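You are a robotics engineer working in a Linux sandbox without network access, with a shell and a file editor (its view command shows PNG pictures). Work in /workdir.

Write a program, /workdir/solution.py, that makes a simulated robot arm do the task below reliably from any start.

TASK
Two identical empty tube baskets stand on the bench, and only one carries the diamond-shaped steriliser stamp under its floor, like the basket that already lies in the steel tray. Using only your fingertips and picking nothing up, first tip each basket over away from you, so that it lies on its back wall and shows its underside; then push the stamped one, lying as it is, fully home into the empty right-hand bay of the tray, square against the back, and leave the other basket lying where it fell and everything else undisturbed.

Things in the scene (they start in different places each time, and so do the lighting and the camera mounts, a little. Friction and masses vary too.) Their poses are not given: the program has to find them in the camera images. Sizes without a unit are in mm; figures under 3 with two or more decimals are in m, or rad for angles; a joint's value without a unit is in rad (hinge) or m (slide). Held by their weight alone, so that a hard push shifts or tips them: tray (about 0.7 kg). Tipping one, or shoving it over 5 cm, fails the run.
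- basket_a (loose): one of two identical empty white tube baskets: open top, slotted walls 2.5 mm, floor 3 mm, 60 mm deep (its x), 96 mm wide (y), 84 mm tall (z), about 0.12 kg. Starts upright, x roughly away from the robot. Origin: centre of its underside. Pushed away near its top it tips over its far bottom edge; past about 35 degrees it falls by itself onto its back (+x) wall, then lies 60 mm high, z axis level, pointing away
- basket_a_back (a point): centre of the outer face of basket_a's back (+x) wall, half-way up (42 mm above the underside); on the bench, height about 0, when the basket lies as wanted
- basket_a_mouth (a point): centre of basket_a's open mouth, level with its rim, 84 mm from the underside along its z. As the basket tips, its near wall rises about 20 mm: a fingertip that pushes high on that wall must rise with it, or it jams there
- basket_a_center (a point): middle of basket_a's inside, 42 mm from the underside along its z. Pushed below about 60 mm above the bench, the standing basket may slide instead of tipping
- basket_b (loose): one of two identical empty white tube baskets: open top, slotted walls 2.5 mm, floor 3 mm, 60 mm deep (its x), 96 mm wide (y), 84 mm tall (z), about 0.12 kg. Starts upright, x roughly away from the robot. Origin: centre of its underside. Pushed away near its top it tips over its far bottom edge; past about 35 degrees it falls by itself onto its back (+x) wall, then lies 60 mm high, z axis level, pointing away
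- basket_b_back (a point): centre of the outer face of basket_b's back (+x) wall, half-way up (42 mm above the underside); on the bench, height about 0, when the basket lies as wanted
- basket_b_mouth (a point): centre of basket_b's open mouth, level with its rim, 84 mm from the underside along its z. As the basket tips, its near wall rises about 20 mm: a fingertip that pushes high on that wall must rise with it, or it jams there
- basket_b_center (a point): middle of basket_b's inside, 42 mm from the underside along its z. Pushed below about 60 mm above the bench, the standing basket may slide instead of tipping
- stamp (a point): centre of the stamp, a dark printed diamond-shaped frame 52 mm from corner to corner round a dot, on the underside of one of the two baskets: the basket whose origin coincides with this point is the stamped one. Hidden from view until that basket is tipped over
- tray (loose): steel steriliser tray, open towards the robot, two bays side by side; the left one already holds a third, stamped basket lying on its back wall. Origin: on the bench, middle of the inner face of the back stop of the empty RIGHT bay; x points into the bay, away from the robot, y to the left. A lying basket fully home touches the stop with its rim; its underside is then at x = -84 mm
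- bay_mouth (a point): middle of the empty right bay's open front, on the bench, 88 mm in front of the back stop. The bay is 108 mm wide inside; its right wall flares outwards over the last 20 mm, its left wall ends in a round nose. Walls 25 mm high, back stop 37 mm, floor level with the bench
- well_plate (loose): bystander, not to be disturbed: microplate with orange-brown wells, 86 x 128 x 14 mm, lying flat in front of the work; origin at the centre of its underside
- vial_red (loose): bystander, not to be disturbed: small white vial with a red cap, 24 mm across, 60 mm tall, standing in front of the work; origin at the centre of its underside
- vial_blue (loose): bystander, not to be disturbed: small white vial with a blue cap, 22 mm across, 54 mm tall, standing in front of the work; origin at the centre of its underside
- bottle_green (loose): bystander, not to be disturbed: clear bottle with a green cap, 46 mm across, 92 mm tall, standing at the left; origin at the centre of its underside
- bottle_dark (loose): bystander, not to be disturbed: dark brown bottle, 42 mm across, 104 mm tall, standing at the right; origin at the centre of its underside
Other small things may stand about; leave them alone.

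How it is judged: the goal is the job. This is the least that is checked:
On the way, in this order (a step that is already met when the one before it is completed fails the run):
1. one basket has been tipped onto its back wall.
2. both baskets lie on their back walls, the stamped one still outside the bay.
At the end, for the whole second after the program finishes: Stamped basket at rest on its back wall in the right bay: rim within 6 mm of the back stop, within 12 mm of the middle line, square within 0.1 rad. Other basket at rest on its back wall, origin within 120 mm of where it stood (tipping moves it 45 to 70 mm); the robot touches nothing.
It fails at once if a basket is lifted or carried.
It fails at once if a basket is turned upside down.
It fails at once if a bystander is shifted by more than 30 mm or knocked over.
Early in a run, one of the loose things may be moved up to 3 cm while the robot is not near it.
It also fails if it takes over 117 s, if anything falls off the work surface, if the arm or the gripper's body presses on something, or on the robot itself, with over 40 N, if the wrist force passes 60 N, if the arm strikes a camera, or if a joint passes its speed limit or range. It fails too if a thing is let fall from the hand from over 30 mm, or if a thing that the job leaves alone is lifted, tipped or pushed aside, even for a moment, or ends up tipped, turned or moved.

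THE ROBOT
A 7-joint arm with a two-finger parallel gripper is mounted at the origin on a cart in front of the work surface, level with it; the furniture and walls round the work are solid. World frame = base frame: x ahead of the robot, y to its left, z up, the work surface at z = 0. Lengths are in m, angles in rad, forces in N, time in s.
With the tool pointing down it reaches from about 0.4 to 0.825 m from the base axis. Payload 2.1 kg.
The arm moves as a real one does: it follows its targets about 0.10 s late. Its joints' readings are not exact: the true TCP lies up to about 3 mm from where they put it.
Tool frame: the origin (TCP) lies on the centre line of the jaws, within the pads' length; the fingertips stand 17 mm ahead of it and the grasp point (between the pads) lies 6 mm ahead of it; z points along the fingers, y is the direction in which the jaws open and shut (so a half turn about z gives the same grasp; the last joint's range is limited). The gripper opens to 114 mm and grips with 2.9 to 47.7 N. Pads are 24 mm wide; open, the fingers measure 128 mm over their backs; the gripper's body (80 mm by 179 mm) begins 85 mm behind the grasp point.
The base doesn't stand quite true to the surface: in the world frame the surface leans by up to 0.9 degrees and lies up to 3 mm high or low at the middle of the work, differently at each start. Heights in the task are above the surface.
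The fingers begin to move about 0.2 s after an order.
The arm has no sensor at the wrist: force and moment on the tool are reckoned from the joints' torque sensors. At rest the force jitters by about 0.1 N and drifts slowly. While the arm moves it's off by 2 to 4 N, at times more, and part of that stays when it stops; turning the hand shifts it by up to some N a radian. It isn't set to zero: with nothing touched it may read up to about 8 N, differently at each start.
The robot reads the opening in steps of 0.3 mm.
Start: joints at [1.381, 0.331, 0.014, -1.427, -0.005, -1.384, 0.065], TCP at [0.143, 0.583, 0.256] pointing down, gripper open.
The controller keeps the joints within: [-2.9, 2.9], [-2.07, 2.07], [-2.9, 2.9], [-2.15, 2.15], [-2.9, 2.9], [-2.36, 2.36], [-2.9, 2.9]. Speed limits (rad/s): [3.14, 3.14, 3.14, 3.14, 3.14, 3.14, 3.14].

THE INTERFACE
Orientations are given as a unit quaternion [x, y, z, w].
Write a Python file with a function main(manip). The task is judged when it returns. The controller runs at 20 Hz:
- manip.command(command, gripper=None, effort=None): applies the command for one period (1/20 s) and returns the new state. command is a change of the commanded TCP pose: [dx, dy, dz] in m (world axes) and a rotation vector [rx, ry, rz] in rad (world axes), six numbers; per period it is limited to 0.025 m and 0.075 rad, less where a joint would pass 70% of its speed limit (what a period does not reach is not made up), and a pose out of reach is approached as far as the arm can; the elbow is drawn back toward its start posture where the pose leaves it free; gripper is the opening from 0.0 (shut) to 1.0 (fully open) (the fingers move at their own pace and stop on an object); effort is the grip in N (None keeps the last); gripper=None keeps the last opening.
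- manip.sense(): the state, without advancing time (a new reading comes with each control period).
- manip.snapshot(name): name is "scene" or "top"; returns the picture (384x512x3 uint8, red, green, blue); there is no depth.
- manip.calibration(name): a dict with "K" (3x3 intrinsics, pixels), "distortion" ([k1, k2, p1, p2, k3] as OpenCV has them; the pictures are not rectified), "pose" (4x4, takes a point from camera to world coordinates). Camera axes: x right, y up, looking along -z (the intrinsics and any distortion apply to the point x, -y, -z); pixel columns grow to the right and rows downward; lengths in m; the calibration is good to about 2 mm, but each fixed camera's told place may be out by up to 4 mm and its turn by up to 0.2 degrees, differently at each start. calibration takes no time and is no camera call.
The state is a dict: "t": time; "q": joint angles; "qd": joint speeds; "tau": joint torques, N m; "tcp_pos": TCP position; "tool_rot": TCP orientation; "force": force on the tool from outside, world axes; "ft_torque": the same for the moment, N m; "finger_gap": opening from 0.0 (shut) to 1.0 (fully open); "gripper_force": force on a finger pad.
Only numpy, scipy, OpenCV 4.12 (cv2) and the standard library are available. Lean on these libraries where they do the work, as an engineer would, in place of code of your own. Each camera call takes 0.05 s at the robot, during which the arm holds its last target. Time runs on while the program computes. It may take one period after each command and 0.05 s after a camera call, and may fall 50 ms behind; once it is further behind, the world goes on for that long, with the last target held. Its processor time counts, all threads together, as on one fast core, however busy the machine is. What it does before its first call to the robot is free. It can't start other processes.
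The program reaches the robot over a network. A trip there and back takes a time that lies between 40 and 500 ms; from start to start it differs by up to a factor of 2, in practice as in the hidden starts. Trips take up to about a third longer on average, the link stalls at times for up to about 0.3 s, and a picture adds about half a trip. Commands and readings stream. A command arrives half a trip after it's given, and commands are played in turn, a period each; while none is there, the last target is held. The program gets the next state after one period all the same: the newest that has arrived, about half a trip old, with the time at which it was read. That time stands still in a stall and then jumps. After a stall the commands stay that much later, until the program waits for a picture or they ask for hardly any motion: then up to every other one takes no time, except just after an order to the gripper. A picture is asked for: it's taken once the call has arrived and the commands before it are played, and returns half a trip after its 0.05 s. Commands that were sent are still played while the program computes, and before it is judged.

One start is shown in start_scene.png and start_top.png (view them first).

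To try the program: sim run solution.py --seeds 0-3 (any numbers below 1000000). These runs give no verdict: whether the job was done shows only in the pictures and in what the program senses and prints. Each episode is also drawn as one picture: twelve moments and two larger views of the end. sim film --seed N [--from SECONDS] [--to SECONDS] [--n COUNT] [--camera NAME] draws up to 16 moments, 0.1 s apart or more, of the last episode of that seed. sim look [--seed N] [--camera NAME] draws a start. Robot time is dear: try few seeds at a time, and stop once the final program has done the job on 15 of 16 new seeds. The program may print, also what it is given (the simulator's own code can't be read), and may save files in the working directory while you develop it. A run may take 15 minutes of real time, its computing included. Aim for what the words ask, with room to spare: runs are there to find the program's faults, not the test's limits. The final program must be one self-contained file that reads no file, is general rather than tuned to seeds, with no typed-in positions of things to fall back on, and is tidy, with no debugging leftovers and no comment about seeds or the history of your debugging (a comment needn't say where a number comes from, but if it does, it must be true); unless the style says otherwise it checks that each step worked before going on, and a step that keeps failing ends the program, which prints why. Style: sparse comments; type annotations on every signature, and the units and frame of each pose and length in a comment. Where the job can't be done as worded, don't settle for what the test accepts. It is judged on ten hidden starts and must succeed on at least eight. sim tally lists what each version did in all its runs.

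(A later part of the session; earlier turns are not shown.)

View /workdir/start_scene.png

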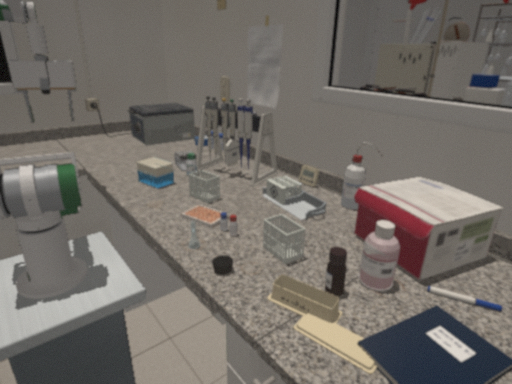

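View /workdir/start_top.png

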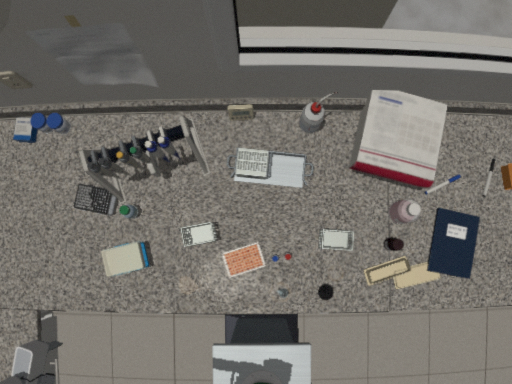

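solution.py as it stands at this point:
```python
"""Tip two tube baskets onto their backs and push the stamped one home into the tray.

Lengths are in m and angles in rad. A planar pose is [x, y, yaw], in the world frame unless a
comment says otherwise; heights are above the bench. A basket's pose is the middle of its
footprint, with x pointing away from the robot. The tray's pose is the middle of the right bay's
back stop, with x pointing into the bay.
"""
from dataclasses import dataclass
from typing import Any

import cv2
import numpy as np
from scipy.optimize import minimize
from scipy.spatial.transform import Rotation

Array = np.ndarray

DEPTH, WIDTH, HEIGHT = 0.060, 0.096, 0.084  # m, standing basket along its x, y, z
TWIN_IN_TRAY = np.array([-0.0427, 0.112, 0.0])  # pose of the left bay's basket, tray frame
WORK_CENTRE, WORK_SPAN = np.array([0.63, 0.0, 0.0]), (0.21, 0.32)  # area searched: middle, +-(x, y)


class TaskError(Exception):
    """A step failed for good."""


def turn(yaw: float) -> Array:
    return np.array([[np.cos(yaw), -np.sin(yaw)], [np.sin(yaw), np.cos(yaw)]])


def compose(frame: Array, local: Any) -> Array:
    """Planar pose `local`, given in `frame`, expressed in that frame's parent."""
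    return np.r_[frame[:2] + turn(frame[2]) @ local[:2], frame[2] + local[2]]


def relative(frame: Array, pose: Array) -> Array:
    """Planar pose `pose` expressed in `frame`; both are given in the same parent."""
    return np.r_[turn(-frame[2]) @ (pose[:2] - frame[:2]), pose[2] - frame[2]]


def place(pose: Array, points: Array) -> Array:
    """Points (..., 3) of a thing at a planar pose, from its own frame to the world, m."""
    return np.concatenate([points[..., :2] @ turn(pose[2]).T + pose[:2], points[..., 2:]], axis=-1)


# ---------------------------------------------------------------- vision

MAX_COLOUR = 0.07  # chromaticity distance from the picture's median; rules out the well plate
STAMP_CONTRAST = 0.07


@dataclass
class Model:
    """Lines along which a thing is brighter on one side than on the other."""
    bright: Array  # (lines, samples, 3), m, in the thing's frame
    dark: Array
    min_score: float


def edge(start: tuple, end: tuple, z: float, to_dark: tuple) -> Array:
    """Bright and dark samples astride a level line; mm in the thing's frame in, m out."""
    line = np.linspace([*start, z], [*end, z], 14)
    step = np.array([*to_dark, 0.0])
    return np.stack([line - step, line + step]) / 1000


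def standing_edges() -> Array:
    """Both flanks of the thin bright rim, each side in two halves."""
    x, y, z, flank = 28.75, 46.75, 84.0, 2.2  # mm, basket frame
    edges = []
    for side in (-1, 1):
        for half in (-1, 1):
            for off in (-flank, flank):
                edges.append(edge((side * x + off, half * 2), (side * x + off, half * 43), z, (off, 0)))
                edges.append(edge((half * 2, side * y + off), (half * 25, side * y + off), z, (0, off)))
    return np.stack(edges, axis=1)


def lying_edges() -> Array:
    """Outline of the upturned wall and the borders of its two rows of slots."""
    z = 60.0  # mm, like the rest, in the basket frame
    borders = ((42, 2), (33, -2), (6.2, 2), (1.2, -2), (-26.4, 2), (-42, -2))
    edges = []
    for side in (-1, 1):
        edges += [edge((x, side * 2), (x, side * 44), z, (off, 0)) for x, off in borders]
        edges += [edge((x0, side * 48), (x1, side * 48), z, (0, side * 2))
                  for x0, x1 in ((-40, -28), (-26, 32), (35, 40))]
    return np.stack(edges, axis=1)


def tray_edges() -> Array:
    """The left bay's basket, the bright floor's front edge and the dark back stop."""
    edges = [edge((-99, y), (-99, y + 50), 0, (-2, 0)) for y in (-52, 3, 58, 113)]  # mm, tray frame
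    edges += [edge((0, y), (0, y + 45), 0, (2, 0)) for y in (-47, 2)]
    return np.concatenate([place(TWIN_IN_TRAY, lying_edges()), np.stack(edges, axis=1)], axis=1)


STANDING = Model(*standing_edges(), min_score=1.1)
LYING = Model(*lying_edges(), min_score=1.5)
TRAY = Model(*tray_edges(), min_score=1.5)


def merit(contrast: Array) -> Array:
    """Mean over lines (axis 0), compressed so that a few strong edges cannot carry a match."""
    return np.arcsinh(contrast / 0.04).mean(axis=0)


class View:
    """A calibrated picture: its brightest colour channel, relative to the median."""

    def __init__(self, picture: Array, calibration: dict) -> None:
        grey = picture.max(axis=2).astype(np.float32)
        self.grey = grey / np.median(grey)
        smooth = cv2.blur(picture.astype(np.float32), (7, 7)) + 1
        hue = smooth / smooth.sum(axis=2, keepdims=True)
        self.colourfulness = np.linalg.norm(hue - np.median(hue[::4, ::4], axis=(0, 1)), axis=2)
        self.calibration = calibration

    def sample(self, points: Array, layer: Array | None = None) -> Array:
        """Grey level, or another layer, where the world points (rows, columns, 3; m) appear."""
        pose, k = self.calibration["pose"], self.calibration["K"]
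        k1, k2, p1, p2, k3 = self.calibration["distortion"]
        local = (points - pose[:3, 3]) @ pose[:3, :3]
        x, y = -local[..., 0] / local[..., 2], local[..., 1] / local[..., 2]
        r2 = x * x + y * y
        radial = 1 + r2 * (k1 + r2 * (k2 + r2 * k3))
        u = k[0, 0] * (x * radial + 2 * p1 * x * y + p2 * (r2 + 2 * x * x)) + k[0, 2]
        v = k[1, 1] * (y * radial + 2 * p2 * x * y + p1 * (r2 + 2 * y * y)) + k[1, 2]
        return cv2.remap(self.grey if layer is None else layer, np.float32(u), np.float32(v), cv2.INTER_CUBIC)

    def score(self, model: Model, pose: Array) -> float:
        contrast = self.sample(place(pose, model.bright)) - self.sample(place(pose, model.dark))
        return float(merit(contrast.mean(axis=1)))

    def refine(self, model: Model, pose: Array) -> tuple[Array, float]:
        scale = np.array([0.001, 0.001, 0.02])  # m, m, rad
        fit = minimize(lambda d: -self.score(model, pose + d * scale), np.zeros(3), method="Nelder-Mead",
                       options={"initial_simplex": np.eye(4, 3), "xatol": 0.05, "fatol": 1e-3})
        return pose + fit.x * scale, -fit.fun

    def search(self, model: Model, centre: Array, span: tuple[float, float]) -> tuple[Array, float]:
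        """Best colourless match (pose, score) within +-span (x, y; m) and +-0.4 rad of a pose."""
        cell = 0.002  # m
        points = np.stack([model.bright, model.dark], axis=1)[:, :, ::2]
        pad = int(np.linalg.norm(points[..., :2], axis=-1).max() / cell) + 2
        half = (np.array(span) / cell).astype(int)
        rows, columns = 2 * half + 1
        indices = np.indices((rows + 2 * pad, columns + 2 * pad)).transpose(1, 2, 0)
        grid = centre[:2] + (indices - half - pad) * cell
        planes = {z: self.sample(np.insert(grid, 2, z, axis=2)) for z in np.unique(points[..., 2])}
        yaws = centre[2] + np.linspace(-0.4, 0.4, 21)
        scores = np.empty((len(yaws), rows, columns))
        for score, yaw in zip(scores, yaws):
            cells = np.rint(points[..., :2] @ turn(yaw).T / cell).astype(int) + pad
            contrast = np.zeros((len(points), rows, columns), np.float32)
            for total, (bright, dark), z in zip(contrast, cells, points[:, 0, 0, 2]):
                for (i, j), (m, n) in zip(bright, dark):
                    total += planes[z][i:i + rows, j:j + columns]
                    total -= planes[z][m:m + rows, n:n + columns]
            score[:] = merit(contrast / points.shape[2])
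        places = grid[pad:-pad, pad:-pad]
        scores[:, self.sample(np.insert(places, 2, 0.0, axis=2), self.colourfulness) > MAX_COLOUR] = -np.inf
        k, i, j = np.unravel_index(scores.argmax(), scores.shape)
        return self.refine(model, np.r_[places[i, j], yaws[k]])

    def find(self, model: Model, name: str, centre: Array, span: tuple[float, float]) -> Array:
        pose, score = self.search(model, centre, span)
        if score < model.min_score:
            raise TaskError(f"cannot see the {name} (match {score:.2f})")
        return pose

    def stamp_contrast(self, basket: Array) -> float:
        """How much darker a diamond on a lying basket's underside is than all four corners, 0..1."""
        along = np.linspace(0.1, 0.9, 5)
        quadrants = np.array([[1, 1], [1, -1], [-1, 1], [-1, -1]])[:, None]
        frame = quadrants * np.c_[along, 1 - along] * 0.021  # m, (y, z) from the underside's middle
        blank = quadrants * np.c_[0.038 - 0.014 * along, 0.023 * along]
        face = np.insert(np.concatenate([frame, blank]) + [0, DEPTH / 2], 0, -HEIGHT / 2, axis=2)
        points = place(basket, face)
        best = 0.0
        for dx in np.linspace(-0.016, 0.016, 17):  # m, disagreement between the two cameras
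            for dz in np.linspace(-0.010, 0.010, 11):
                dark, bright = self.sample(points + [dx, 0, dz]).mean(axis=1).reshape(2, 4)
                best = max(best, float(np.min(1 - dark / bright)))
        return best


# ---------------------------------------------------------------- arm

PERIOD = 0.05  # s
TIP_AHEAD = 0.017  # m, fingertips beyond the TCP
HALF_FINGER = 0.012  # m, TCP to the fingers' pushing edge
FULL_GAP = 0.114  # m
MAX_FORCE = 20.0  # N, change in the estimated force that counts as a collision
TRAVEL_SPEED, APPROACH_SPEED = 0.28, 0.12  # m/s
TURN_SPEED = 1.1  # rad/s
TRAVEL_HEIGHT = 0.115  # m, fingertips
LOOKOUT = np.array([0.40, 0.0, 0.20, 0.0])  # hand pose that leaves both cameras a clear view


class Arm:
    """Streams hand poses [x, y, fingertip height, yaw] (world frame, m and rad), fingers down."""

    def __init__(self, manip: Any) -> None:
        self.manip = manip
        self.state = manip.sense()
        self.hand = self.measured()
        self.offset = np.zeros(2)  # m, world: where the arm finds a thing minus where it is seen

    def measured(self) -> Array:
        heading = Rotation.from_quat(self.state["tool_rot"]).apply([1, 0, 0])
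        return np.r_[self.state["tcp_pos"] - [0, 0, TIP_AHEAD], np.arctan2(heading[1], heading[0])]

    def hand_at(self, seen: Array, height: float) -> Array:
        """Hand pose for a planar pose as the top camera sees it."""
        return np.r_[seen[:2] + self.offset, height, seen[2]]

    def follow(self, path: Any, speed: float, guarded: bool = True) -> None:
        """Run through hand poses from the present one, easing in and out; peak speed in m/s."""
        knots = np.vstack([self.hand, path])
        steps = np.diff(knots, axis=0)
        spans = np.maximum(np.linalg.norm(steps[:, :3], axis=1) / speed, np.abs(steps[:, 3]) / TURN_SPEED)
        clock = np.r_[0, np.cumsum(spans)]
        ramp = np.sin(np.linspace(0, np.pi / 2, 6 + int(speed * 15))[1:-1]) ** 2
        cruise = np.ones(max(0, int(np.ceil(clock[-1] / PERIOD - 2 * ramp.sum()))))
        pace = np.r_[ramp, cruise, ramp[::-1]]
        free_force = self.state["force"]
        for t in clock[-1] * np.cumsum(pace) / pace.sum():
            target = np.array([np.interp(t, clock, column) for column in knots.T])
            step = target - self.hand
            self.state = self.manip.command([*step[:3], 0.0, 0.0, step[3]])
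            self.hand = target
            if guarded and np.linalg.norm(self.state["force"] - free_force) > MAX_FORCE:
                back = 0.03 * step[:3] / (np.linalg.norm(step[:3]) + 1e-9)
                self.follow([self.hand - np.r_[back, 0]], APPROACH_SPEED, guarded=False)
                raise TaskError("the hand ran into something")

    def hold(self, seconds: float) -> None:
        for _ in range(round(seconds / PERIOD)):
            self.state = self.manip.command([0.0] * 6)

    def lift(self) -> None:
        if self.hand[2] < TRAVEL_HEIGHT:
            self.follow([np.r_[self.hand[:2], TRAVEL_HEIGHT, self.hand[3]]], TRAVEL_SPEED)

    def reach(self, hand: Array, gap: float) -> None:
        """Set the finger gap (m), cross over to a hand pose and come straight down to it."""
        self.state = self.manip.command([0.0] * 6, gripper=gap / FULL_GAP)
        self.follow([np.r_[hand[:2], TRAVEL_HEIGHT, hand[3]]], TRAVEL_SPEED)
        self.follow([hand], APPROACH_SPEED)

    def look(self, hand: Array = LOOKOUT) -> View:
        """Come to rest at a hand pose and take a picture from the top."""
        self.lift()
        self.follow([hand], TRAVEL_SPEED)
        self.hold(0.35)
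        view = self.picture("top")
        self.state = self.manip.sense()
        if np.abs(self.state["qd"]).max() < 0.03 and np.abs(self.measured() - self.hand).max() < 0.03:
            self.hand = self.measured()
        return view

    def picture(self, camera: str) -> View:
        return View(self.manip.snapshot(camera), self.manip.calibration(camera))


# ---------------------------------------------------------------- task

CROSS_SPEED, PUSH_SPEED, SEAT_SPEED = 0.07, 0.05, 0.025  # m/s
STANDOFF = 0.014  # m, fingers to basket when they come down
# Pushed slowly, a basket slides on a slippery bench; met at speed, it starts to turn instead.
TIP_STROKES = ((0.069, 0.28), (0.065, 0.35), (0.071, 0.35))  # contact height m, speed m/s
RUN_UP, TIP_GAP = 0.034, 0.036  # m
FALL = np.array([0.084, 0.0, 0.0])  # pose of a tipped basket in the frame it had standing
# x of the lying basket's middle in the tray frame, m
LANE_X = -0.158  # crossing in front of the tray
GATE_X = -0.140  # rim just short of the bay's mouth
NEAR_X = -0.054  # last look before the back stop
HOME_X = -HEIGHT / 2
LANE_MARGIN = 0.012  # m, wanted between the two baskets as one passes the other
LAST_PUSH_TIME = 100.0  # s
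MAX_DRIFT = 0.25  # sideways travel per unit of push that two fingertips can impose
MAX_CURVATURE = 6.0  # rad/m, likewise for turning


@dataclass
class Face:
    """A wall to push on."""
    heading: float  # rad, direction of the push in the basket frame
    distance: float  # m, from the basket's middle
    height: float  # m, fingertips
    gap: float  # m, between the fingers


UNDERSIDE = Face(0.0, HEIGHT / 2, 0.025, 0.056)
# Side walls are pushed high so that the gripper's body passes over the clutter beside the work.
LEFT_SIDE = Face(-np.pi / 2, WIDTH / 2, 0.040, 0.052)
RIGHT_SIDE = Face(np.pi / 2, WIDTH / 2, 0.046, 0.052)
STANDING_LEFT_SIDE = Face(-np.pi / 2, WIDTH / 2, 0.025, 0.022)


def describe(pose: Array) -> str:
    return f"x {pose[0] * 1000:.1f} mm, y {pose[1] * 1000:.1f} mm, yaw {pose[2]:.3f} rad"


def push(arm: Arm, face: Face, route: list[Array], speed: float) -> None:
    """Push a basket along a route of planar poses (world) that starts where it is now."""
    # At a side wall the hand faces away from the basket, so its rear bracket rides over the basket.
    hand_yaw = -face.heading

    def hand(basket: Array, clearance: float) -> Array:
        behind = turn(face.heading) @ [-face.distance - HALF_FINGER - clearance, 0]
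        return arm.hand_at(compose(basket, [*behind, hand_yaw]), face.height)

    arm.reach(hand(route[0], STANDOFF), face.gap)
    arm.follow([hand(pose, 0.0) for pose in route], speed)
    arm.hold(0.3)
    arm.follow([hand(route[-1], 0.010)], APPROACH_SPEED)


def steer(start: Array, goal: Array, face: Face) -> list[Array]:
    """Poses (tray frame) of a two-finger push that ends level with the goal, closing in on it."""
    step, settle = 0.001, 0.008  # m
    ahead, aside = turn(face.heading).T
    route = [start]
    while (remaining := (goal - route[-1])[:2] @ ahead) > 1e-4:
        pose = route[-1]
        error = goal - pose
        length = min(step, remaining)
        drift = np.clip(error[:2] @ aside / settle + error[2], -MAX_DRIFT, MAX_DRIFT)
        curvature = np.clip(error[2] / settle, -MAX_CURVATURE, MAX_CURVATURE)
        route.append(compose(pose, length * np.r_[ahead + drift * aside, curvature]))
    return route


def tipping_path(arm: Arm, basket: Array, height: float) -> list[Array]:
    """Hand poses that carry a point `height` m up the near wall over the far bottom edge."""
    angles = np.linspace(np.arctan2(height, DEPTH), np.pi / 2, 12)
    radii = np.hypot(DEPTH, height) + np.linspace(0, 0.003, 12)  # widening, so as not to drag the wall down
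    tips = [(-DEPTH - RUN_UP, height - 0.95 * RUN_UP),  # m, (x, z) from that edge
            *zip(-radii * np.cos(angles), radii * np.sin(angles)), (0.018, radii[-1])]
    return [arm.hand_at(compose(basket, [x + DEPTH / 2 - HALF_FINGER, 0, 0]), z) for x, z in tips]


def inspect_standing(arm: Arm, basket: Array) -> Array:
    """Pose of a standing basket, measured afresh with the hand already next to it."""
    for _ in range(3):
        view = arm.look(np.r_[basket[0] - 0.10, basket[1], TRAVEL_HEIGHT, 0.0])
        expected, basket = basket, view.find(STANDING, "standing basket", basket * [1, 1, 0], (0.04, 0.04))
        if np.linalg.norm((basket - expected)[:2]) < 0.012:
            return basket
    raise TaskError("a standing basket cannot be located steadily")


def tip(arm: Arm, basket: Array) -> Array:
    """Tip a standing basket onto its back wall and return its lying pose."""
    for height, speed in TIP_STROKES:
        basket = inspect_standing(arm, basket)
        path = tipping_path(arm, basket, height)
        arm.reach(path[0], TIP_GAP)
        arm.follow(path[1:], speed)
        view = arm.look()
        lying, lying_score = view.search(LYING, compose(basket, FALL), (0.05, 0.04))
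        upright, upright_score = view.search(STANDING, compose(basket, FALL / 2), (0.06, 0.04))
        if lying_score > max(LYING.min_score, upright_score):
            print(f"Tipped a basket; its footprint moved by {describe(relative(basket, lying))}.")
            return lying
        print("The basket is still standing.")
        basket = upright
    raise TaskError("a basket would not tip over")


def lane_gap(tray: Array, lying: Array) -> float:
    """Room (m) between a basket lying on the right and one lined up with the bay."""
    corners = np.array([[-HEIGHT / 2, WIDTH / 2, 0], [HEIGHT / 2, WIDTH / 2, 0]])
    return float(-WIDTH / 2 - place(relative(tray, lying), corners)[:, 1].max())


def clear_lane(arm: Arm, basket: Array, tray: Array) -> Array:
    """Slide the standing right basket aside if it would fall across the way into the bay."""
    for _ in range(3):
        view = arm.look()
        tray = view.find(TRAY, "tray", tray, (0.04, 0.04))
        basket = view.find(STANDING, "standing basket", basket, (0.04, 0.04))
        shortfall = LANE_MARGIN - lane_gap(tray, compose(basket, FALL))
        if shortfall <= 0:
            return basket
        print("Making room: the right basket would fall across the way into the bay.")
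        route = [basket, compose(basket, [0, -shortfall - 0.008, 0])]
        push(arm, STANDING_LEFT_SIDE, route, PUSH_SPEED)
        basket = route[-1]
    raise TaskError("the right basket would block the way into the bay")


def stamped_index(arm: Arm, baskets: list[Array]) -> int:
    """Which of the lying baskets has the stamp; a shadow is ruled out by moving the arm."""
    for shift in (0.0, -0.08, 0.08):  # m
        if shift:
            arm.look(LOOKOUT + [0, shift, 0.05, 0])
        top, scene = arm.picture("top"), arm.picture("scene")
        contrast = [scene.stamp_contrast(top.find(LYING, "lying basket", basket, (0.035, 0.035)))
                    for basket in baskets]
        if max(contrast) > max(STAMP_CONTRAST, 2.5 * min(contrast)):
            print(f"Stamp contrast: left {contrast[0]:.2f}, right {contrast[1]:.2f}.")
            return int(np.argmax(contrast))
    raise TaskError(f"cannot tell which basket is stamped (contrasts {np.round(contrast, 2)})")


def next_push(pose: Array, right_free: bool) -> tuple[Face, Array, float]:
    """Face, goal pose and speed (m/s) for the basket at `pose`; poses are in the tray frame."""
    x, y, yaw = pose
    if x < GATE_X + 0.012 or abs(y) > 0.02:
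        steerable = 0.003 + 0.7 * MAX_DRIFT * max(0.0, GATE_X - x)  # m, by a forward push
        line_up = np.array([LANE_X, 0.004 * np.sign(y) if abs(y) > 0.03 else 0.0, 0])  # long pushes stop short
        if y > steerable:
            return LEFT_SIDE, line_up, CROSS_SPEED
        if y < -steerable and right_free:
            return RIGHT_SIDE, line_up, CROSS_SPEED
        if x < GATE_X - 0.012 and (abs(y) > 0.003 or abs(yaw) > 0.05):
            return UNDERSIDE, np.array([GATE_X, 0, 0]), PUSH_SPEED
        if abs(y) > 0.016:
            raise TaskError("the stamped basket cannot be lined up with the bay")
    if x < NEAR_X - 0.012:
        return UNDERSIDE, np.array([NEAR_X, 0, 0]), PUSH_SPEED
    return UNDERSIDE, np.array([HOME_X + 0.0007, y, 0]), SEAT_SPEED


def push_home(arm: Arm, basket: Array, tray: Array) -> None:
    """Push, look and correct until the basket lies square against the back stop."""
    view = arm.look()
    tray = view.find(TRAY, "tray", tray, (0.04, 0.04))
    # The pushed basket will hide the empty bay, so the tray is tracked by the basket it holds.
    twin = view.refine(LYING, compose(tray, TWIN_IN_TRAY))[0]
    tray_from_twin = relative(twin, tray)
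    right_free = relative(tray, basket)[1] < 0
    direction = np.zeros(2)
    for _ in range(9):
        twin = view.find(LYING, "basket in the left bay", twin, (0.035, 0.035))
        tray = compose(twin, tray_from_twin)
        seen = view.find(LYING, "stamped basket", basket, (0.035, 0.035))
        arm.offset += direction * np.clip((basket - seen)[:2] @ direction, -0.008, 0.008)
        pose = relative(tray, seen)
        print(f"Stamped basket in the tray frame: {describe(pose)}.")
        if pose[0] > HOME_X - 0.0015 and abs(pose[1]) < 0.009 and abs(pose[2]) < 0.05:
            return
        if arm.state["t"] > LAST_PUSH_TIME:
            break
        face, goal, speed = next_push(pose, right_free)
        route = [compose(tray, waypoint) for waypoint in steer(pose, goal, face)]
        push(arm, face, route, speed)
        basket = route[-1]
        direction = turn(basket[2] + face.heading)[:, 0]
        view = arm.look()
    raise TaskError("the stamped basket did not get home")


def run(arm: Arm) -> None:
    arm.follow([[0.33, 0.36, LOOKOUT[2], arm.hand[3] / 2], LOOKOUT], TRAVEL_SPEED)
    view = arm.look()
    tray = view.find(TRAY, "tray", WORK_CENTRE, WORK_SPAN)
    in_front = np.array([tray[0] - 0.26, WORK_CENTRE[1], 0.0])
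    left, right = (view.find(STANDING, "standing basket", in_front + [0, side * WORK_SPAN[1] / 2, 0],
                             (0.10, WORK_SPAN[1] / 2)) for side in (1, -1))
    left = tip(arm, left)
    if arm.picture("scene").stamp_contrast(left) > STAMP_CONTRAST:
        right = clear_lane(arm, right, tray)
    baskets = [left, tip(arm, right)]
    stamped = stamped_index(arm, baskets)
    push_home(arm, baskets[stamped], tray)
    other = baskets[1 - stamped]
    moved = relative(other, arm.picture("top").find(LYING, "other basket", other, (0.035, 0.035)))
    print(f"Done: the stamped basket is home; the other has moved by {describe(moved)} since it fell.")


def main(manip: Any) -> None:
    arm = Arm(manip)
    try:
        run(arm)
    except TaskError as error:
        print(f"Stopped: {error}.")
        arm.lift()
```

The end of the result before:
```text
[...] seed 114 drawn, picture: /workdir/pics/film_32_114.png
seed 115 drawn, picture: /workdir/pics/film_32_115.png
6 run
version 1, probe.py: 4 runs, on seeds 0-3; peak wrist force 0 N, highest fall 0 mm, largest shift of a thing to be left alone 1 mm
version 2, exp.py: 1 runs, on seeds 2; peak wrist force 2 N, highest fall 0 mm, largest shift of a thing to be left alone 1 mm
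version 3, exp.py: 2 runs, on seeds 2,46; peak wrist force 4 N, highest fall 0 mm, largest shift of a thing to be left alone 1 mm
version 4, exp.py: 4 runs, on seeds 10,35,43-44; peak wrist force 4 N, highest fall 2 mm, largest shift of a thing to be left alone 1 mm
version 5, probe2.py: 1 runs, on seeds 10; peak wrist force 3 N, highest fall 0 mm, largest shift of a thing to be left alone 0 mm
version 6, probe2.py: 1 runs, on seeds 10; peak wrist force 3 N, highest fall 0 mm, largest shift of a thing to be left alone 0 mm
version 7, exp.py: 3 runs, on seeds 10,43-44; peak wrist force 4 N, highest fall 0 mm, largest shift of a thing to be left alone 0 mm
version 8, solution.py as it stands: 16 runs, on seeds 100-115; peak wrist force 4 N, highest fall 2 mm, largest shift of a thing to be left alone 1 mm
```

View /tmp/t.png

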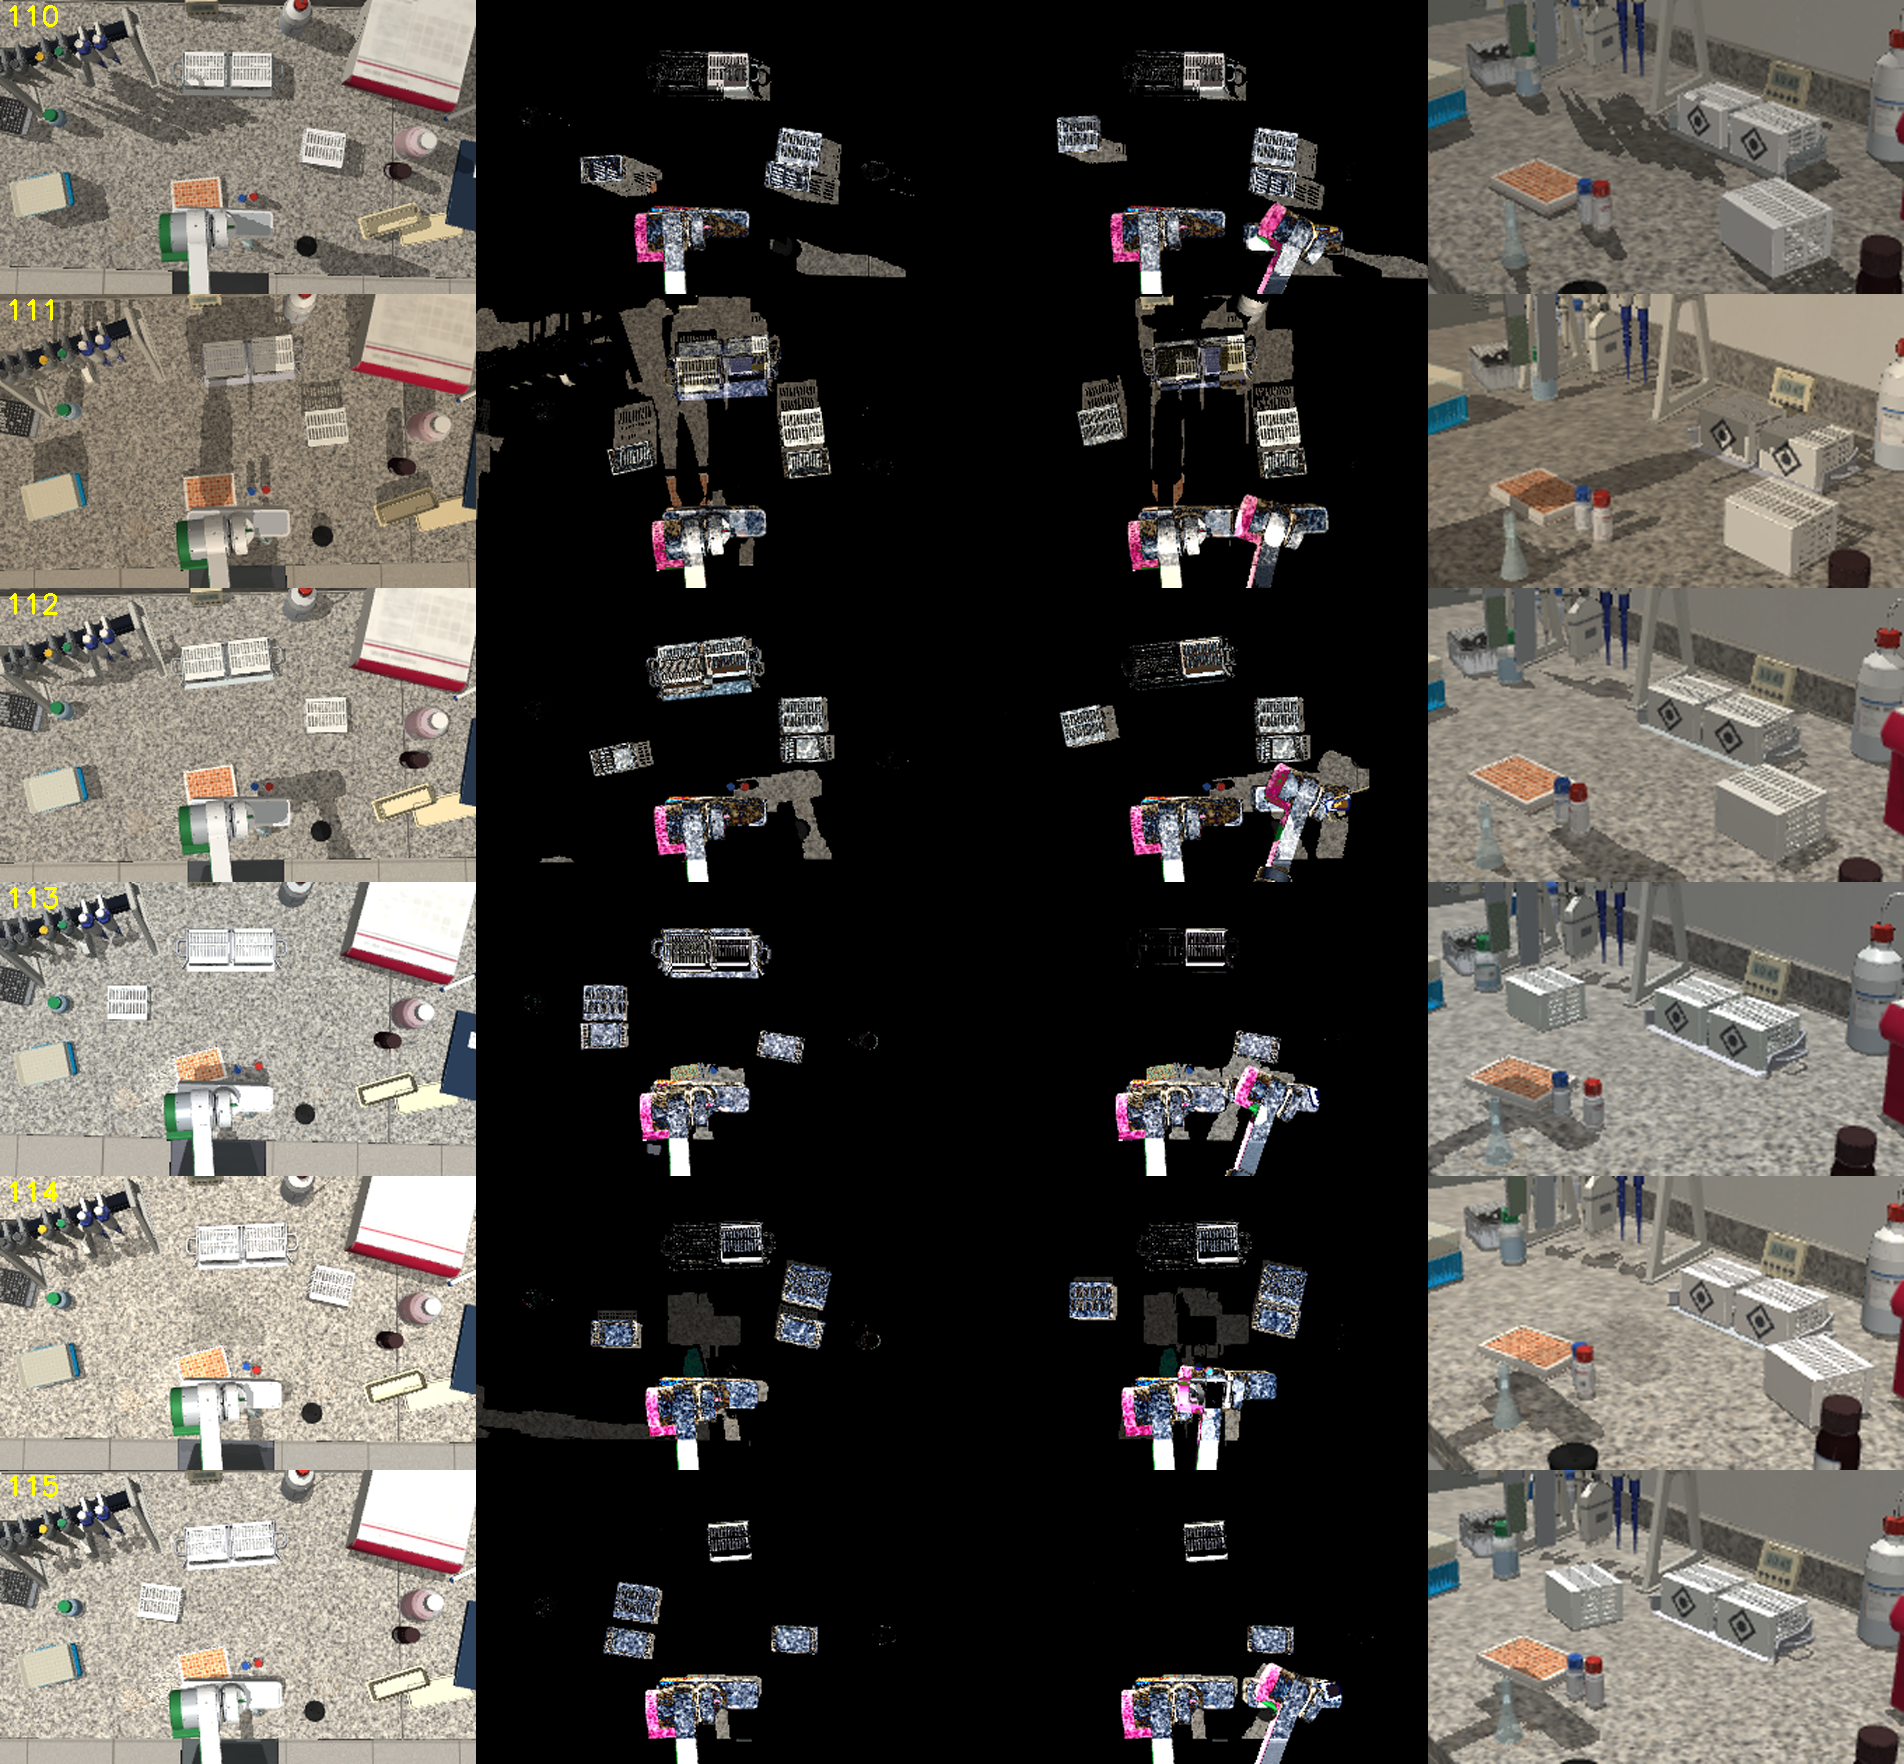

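```bash
cd /workdir; f=$(sim film --seed 111 --from 44.5 --to 85.5 --n 2 --camera top | awk '{print $2}'); python3 -c "
import cv2,numpy as np
im=cv2.imread('$f')
o=[cv2.resize(im[150:230,k+260:k+370],None,fx=8,fy=8,interpolation=cv2.INTER_CUBIC) for k in (0,600)]
o=np.hstack(o)
for y in range(0,640,80): cv2.line(o,(0,y),(1760,y),(0,0,255),1)
cv2.imwrite('/tmp/s.png',o)"
```

View /tmp/s.png

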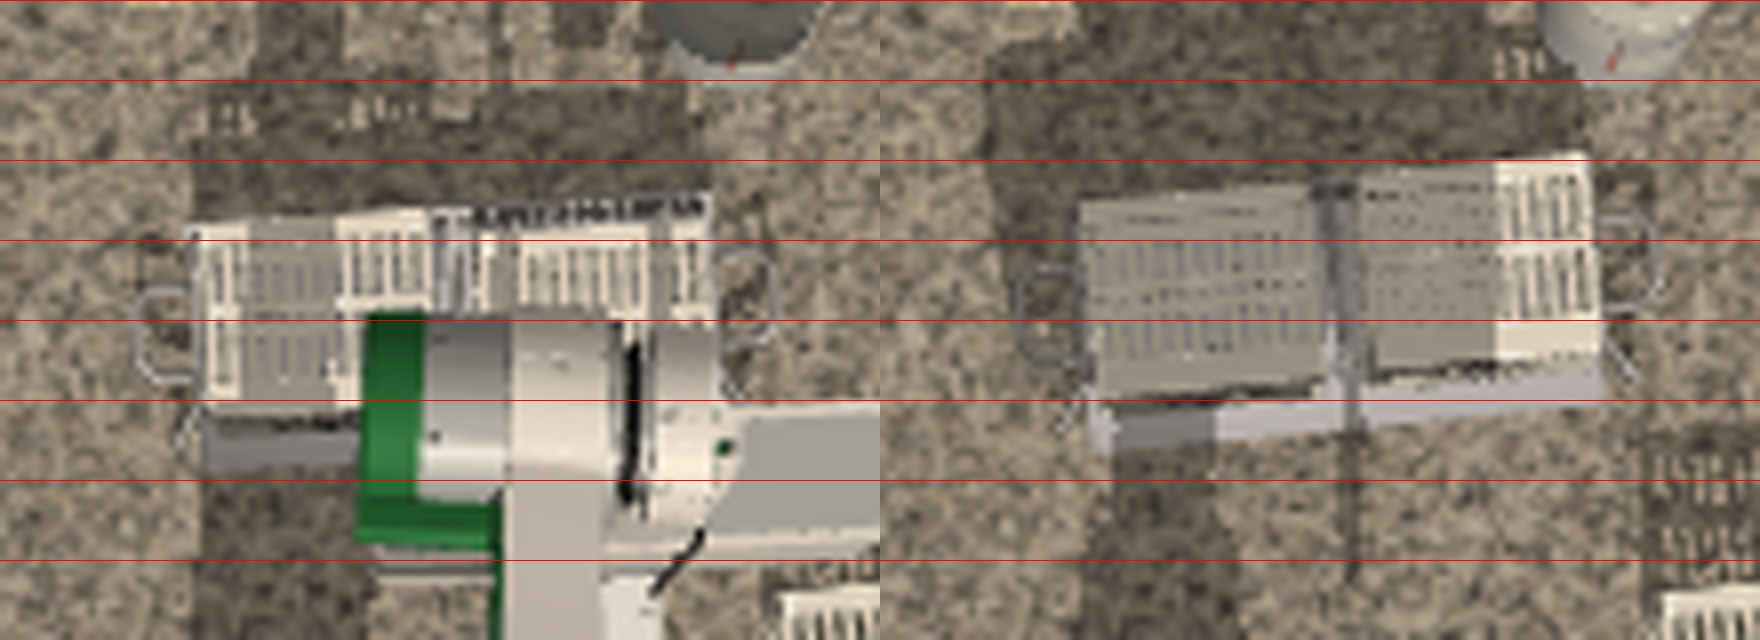

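```bash
cd /workdir; cp solution.py v8_backup.py; python3 - <<'E'
s=open('solution.py').read()
def rep(a,b):
    global s
    assert s.count(a)==1,a
    s=s.replace(a,b)
def between(a,b,new):
    global s
    s=s[:s.index(a)]+new+s[s.index(b):]
rep("min_score=1.1","min_score=0.9"); rep("lying_edges(), min_score=1.5","lying_edges(), min_score=1.4"); rep("tray_edges(), min_score=1.5","tray_edges(), min_score=1.4")
rep("STAMP_CONTRAST = 0.07\n","STAMP_CONTRAST = 0.07  # least darkening, as a share of the underside's brightness\nCLEAR_MATCH = 0.4  # score above a model's minimum at which no better view is sought\n")
between("    def find(","    def stamp_contrast","")
rep('''def merit(''','''@dataclass
class Target:
    """A thing to look for around a planar pose (world)."""
    model: Model
    name: str
    centre: Array
    span: tuple[float, float] = (0.04, 0.04)  # m, +-(x, y)


def merit(''')
rep('''LOOKOUT = np.array([0.40, 0.0, 0.20, 0.0])  # hand pose that leaves both cameras a clear view
''','''# Hand poses that leave the cameras a clear view, each casting the arm's shadow somewhere else.
LOOKOUTS = np.array([[0.40, 0.0, 0.20, 0.0], [0.37, 0.20, 0.25, 0.0], [0.37, -0.20, 0.25, 0.0]])
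''')
rep('''    def look(self, hand: Array = LOOKOUT) -> View:
        """Come to rest at a hand pose and take a picture from the top."""''','''    def look(self, hand: Array, camera: str = "top") -> View:
        """Come to rest at a hand pose and take a picture."""''')
rep('''        view = self.picture("top")
''','''        view = View(self.manip.snapshot(camera), self.manip.calibration(camera))
''')
rep('''
    def picture(self, camera: str) -> View:
        return View(self.manip.snapshot(camera), self.manip.calibration(camera))
''','')
rep('''def push(arm: Arm''','''def locate(arm: Arm, targets: list[Target], lookouts: Any = LOOKOUTS) -> list[Array]:
    """Planar poses (world) of the targets, from the first clear view or else the best one."""
    views = []
    for lookout in lookouts:
        view = arm.look(lookout)
        poses, scores = zip(*(view.search(target.model, target.centre, target.span) for target in targets))
        margin, name = min((score - target.model.min_score, target.name) for score, target in zip(scores, targets))
        views.append((margin, name, list(poses)))
        if margin >= CLEAR_MATCH:
            break
    margin, name, poses = max(views, key=lambda entry: entry[0])
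    if margin < 0:
        raise TaskError(f"cannot see the {name}")
    return poses


def push(arm: Arm''')
between("def inspect_standing","def lane_gap",'''def inspect_standing(arm: Arm, basket: Array) -> Array:
    """Pose of a standing basket, measured afresh with the hand already next to it."""
    for _ in range(3):
        beside = np.r_[basket[0] - 0.10, basket[1], TRAVEL_HEIGHT, 0.0]
        expected = basket
        [basket] = locate(arm, [Target(STANDING, "standing basket", basket * [1, 1, 0])], [beside, *LOOKOUTS])
        if np.linalg.norm((basket - expected)[:2]) < 0.012:
            return basket
    raise TaskError("a standing basket cannot be located steadily")


def after_stroke(arm: Arm, basket: Array) -> tuple[bool, Array]:
    """Whether the basket that stood at a pose (world) now lies, and its present pose."""
    for lookout in LOOKOUTS:
        view = arm.look(lookout)
        lying, lying_score = view.search(LYING, compose(basket, FALL), (0.05, 0.04))
        upright, upright_score = view.search(STANDING, compose(basket, FALL / 2), (0.06, 0.04))
        if lying_score > max(LYING.min_score, upright_score + 0.2):
            return True, lying
        if upright_score > max(STANDING.min_score, lying_score + 0.1):
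            return False, upright
    raise TaskError("cannot tell whether the basket has tipped")


def tip(arm: Arm, basket: Array) -> Array:
    """Tip a standing basket onto its back wall and return its lying pose."""
    for height, speed in TIP_STROKES:
        stood = inspect_standing(arm, basket)
        path = tipping_path(arm, stood, height)
        arm.reach(path[0], TIP_GAP)
        arm.follow(path[1:], speed)
        tipped, basket = after_stroke(arm, stood)
        print(f"Basket {'tipped' if tipped else 'still standing'}, moved by {describe(relative(stood, basket))}.")
        if tipped:
            return basket
    raise TaskError("a basket would not tip over")


''')
rep('''        view = arm.look()
        tray = view.find(TRAY, "tray", tray, (0.04, 0.04))
        basket = view.find(STANDING, "standing basket", basket, (0.04, 0.04))
''','''        tray, basket = locate(arm, [Target(TRAY, "tray", tray), Target(STANDING, "standing basket", basket)])
''')
between("    for shift in (0.0",'        if max(contrast)','''    baskets = locate(arm, [Target(LYING, "lying basket", basket) for basket in baskets])
    for lookout in LOOKOUTS:
        scene = arm.look(lookout, "scene")
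        contrast = [scene.stamp_contrast(basket) for basket in baskets]
''')
between("def push_home","def main(",'''def push_home(arm: Arm, basket: Array, tray: Array) -> None:
    """Push, look and correct until the basket lies square against the back stop."""
    def both(twin: Array, basket: Array) -> list[Target]:
        return [Target(LYING, "basket in the left bay", twin), Target(LYING, "stamped basket", basket)]

    tray, twin, basket = locate(arm, [Target(TRAY, "tray", tray), *both(compose(tray, TWIN_IN_TRAY), basket)])
    # The pushed basket will hide the empty bay, so the tray is tracked by the basket it holds.
    tray_from_twin, first_twin = relative(twin, tray), twin
    pose = relative(tray, basket)
    right_free = pose[1] < 0
    for _ in range(8):
        face, goal, speed = next_push(pose, right_free)
        route = [compose(tray, waypoint) for waypoint in steer(pose, goal, face)]
        push(arm, face, route, speed)
        twin, basket = locate(arm, both(twin, route[-1]))
        direction = turn(basket[2] + face.heading)[:, 0]
        arm.offset += direction * np.clip((route[-1] - basket)[:2] @ direction, -0.008, 0.008)
        tray = compose(twin, tray_from_twin)
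        pose = relative(tray, basket)
        yielded = relative(first_twin, twin)[0]  # m
        print(f"Stamped basket in the tray frame: {describe(pose)}; tray moved {yielded * 1000:.1f} mm.")
        # A tray that gives way shows that the rim is at the stop, even if a small gap is read.
        allowed_gap = 0.004 if yielded > 0.0008 else 0.0015  # m
        if HOME_X - pose[0] < allowed_gap and abs(pose[1]) < 0.009 and abs(pose[2]) < 0.06:
            return
        if arm.state["t"] > LAST_PUSH_TIME:
            break
    raise TaskError("the stamped basket did not get home")


def run(arm: Arm) -> None:
    arm.follow([[0.33, 0.36, LOOKOUTS[0][2], arm.hand[3] / 2], LOOKOUTS[0]], TRAVEL_SPEED)
    [tray] = locate(arm, [Target(TRAY, "tray", WORK_CENTRE, WORK_SPAN)])
    halves = [np.array([tray[0] - 0.26, side * WORK_SPAN[1] / 2, 0.0]) for side in (1, -1)]  # in front of it
    left, right = locate(arm, [Target(STANDING, "standing basket", half, (0.10, WORK_SPAN[1] / 2))
                               for half in halves])
    left = tip(arm, left)
    if arm.look(LOOKOUTS[0], "scene").stamp_contrast(left) > STAMP_CONTRAST:
        right = clear_lane(arm, right, tray)
    baskets = [left, tip(arm, right)]
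    stamped = stamped_index(arm, baskets)
    push_home(arm, baskets[stamped], tray)
    fell = baskets[1 - stamped]
    [other] = locate(arm, [Target(LYING, "other basket", fell)])
    print(f"Done: the stamped basket is home; the other has moved by {describe(relative(fell, other))}.")


''')
rep("LAST_PUSH_TIME = 100.0","LAST_PUSH_TIME = 95.0")
open('solution.py','w').write(s)
E
grep -n "LOOKOUT\b\|\.find(\|picture(" solution.py; awk 'length>115' solution.py
python3 - <<'E'
s=open('/workdir/solution.py').read()
s=s.replace("        views.append((margin","        print('DBG',np.round(lookout[:2],2),np.round(scores,2),name,arm.state['t'])\n        views.append((margin")
s=s.replace("        if lying_score > max(","        print('DBG stroke',lying_score,upright_score)\n        if lying_score > max(")
open('/workdir/exp.py','w').write(s+open('/workdir/part_log.py').read())
E
sim run exp.py --seeds 111,35
```

```text
seed 111: ran (71.88 s, 1.02 s of it while the program computed)
  peaks (forces smoothed over 0.04 s; joint_speed as a share of its limit): {'wrist_N': 2.73, 'joint_speed': 0.39}
  printed:
    DBG [0.4 0. ] [1.98] tray 4.2917
    DBG [0.4 0. ] [2.3 2.6] standing basket 6.1833
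    DBG [0.42 0.18] [2.22] standing basket 8.2167
    DBG stroke 2.7833633422851562 1.0745140314102173
    Basket tipped, moved by x 81.9 mm, y -1.9 mm, yaw -0.012 rad.
    DBG [0.4 0. ] [1.93 2.61] tray 17.225
    DBG [ 0.39 -0.23] [2.42] standing basket 19.3833
    DBG stroke 2.8464179039001465 1.294611930847168
    Basket tipped, moved by x 85.8 mm, y -1.2 mm, yaw -0.014 rad.
    DBG [0.4 0. ] [2.78 2.85] lying basket 26.775
    Stamp contrast: left 0.27, right 0.00.
    DBG [0.4 0. ] [1.94 1.74 2.78] basket in the left bay 30.1333
    DBG [0.37 0.2 ] [2.04 1.89 2.67] basket in the left bay 32.175
    DBG [0.4 0. ] [1.72 2.76] basket in the left bay 44.3917
    DBG [0.37 0.2 ] [1.88 2.78] basket in the left bay 46.4167
    Stamped basket in the tray frame: x -160.1 mm, y -1.3 mm, yaw -0.013 rad; tray moved -0.0 mm.
    DBG [0.4 0. ] [1.67 2.09] basket in the left bay 55.9667
    DBG [0.37 0.2 ] [1.89 2.4 ] basket in the left bay 57.9833
    Stamped basket in the tray frame: x -55.8 mm, y -3.2 mm, yaw -0.015 rad; tray moved 0.0 mm.
    DBG [0.4 0. ] [1.68 2.13] basket in the left bay 66.4167
    DBG [0.37 0.2 ] [1.89 2.34] basket in the left bay 68.4167
    Stamped basket in the tray frame: x -42.6 mm, y -3.6 mm, yaw 0.007 rad; tray moved 0.8 mm.
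    DBG [0.4 0. ] [2.85] other basket 70.375
    Done: the stamped basket is home; the other has moved by x 0.0 mm, y 0.0 mm, yaw 0.000 rad.
    data/r221633_3371.pkl
seed 35: ran (66.27 s, 0.83 s of it while the program computed)
  peaks (forces smoothed over 0.04 s; joint_speed as a share of its limit): {'wrist_N': 2.68, 'joint_speed': 0.43}
  printed:
    DBG [0.4 0. ] [2.88] tray 4.1583
    DBG [0.4 0. ] [1.78 2.59] standing basket 5.8583
    DBG [0.39 0.18] [1.85] standing basket 7.7333
    DBG stroke 2.9510130882263184 1.2069807052612305
    Basket tipped, moved by x 80.1 mm, y -1.7 mm, yaw -0.013 rad.
    DBG [0.4 0. ] [2.88 2.31] standing basket 16.1917
    Making room: the right basket would fall across the way into the bay.
    DBG [0.4 0. ] [2.87 2.39] tray 23.9833
    DBG [ 0.39 -0.2 ] [2.01] standing basket 25.8833
    DBG stroke 2.851353883743286 1.288190484046936
    Basket tipped, moved by x 78.2 mm, y -0.2 mm, yaw -0.003 rad.
    DBG [0.4 0. ] [2.94 2.85] lying basket 32.8333
    Stamp contrast: left 0.25, right 0.02.
    DBG [0.4 0. ] [2.88 2.81 2.95] basket in the left bay 35.75
    DBG [0.4 0. ] [2.8  2.79] stamped basket 47.425
    Stamped basket in the tray frame: x -159.5 mm, y 2.4 mm, yaw -0.007 rad; tray moved 0.0 mm.
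    DBG [0.4 0. ] [2.81 2.37] stamped basket 55.7417
    Stamped basket in the tray frame: x -58.2 mm, y -0.1 mm, yaw -0.007 rad; tray moved 0.0 mm.
    DBG [0.4 0. ] [2.81 2.75] stamped basket 63.3917
    Stamped basket in the tray frame: x -42.1 mm, y 0.9 mm, yaw 0.002 rad; tray moved 1.2 mm.
    DBG [0.4 0. ] [2.85] other basket 64.8167
    Done: the stamped basket is home; the other has moved by x -0.0 mm, y 0.1 mm, yaw -0.000 rad.
    data/r221631_3372.pkl
seed 35 drawn, picture: /workdir/pics/film_34_35.png
seed 111 drawn, picture: /workdir/pics/film_34_111.png
2 run
```

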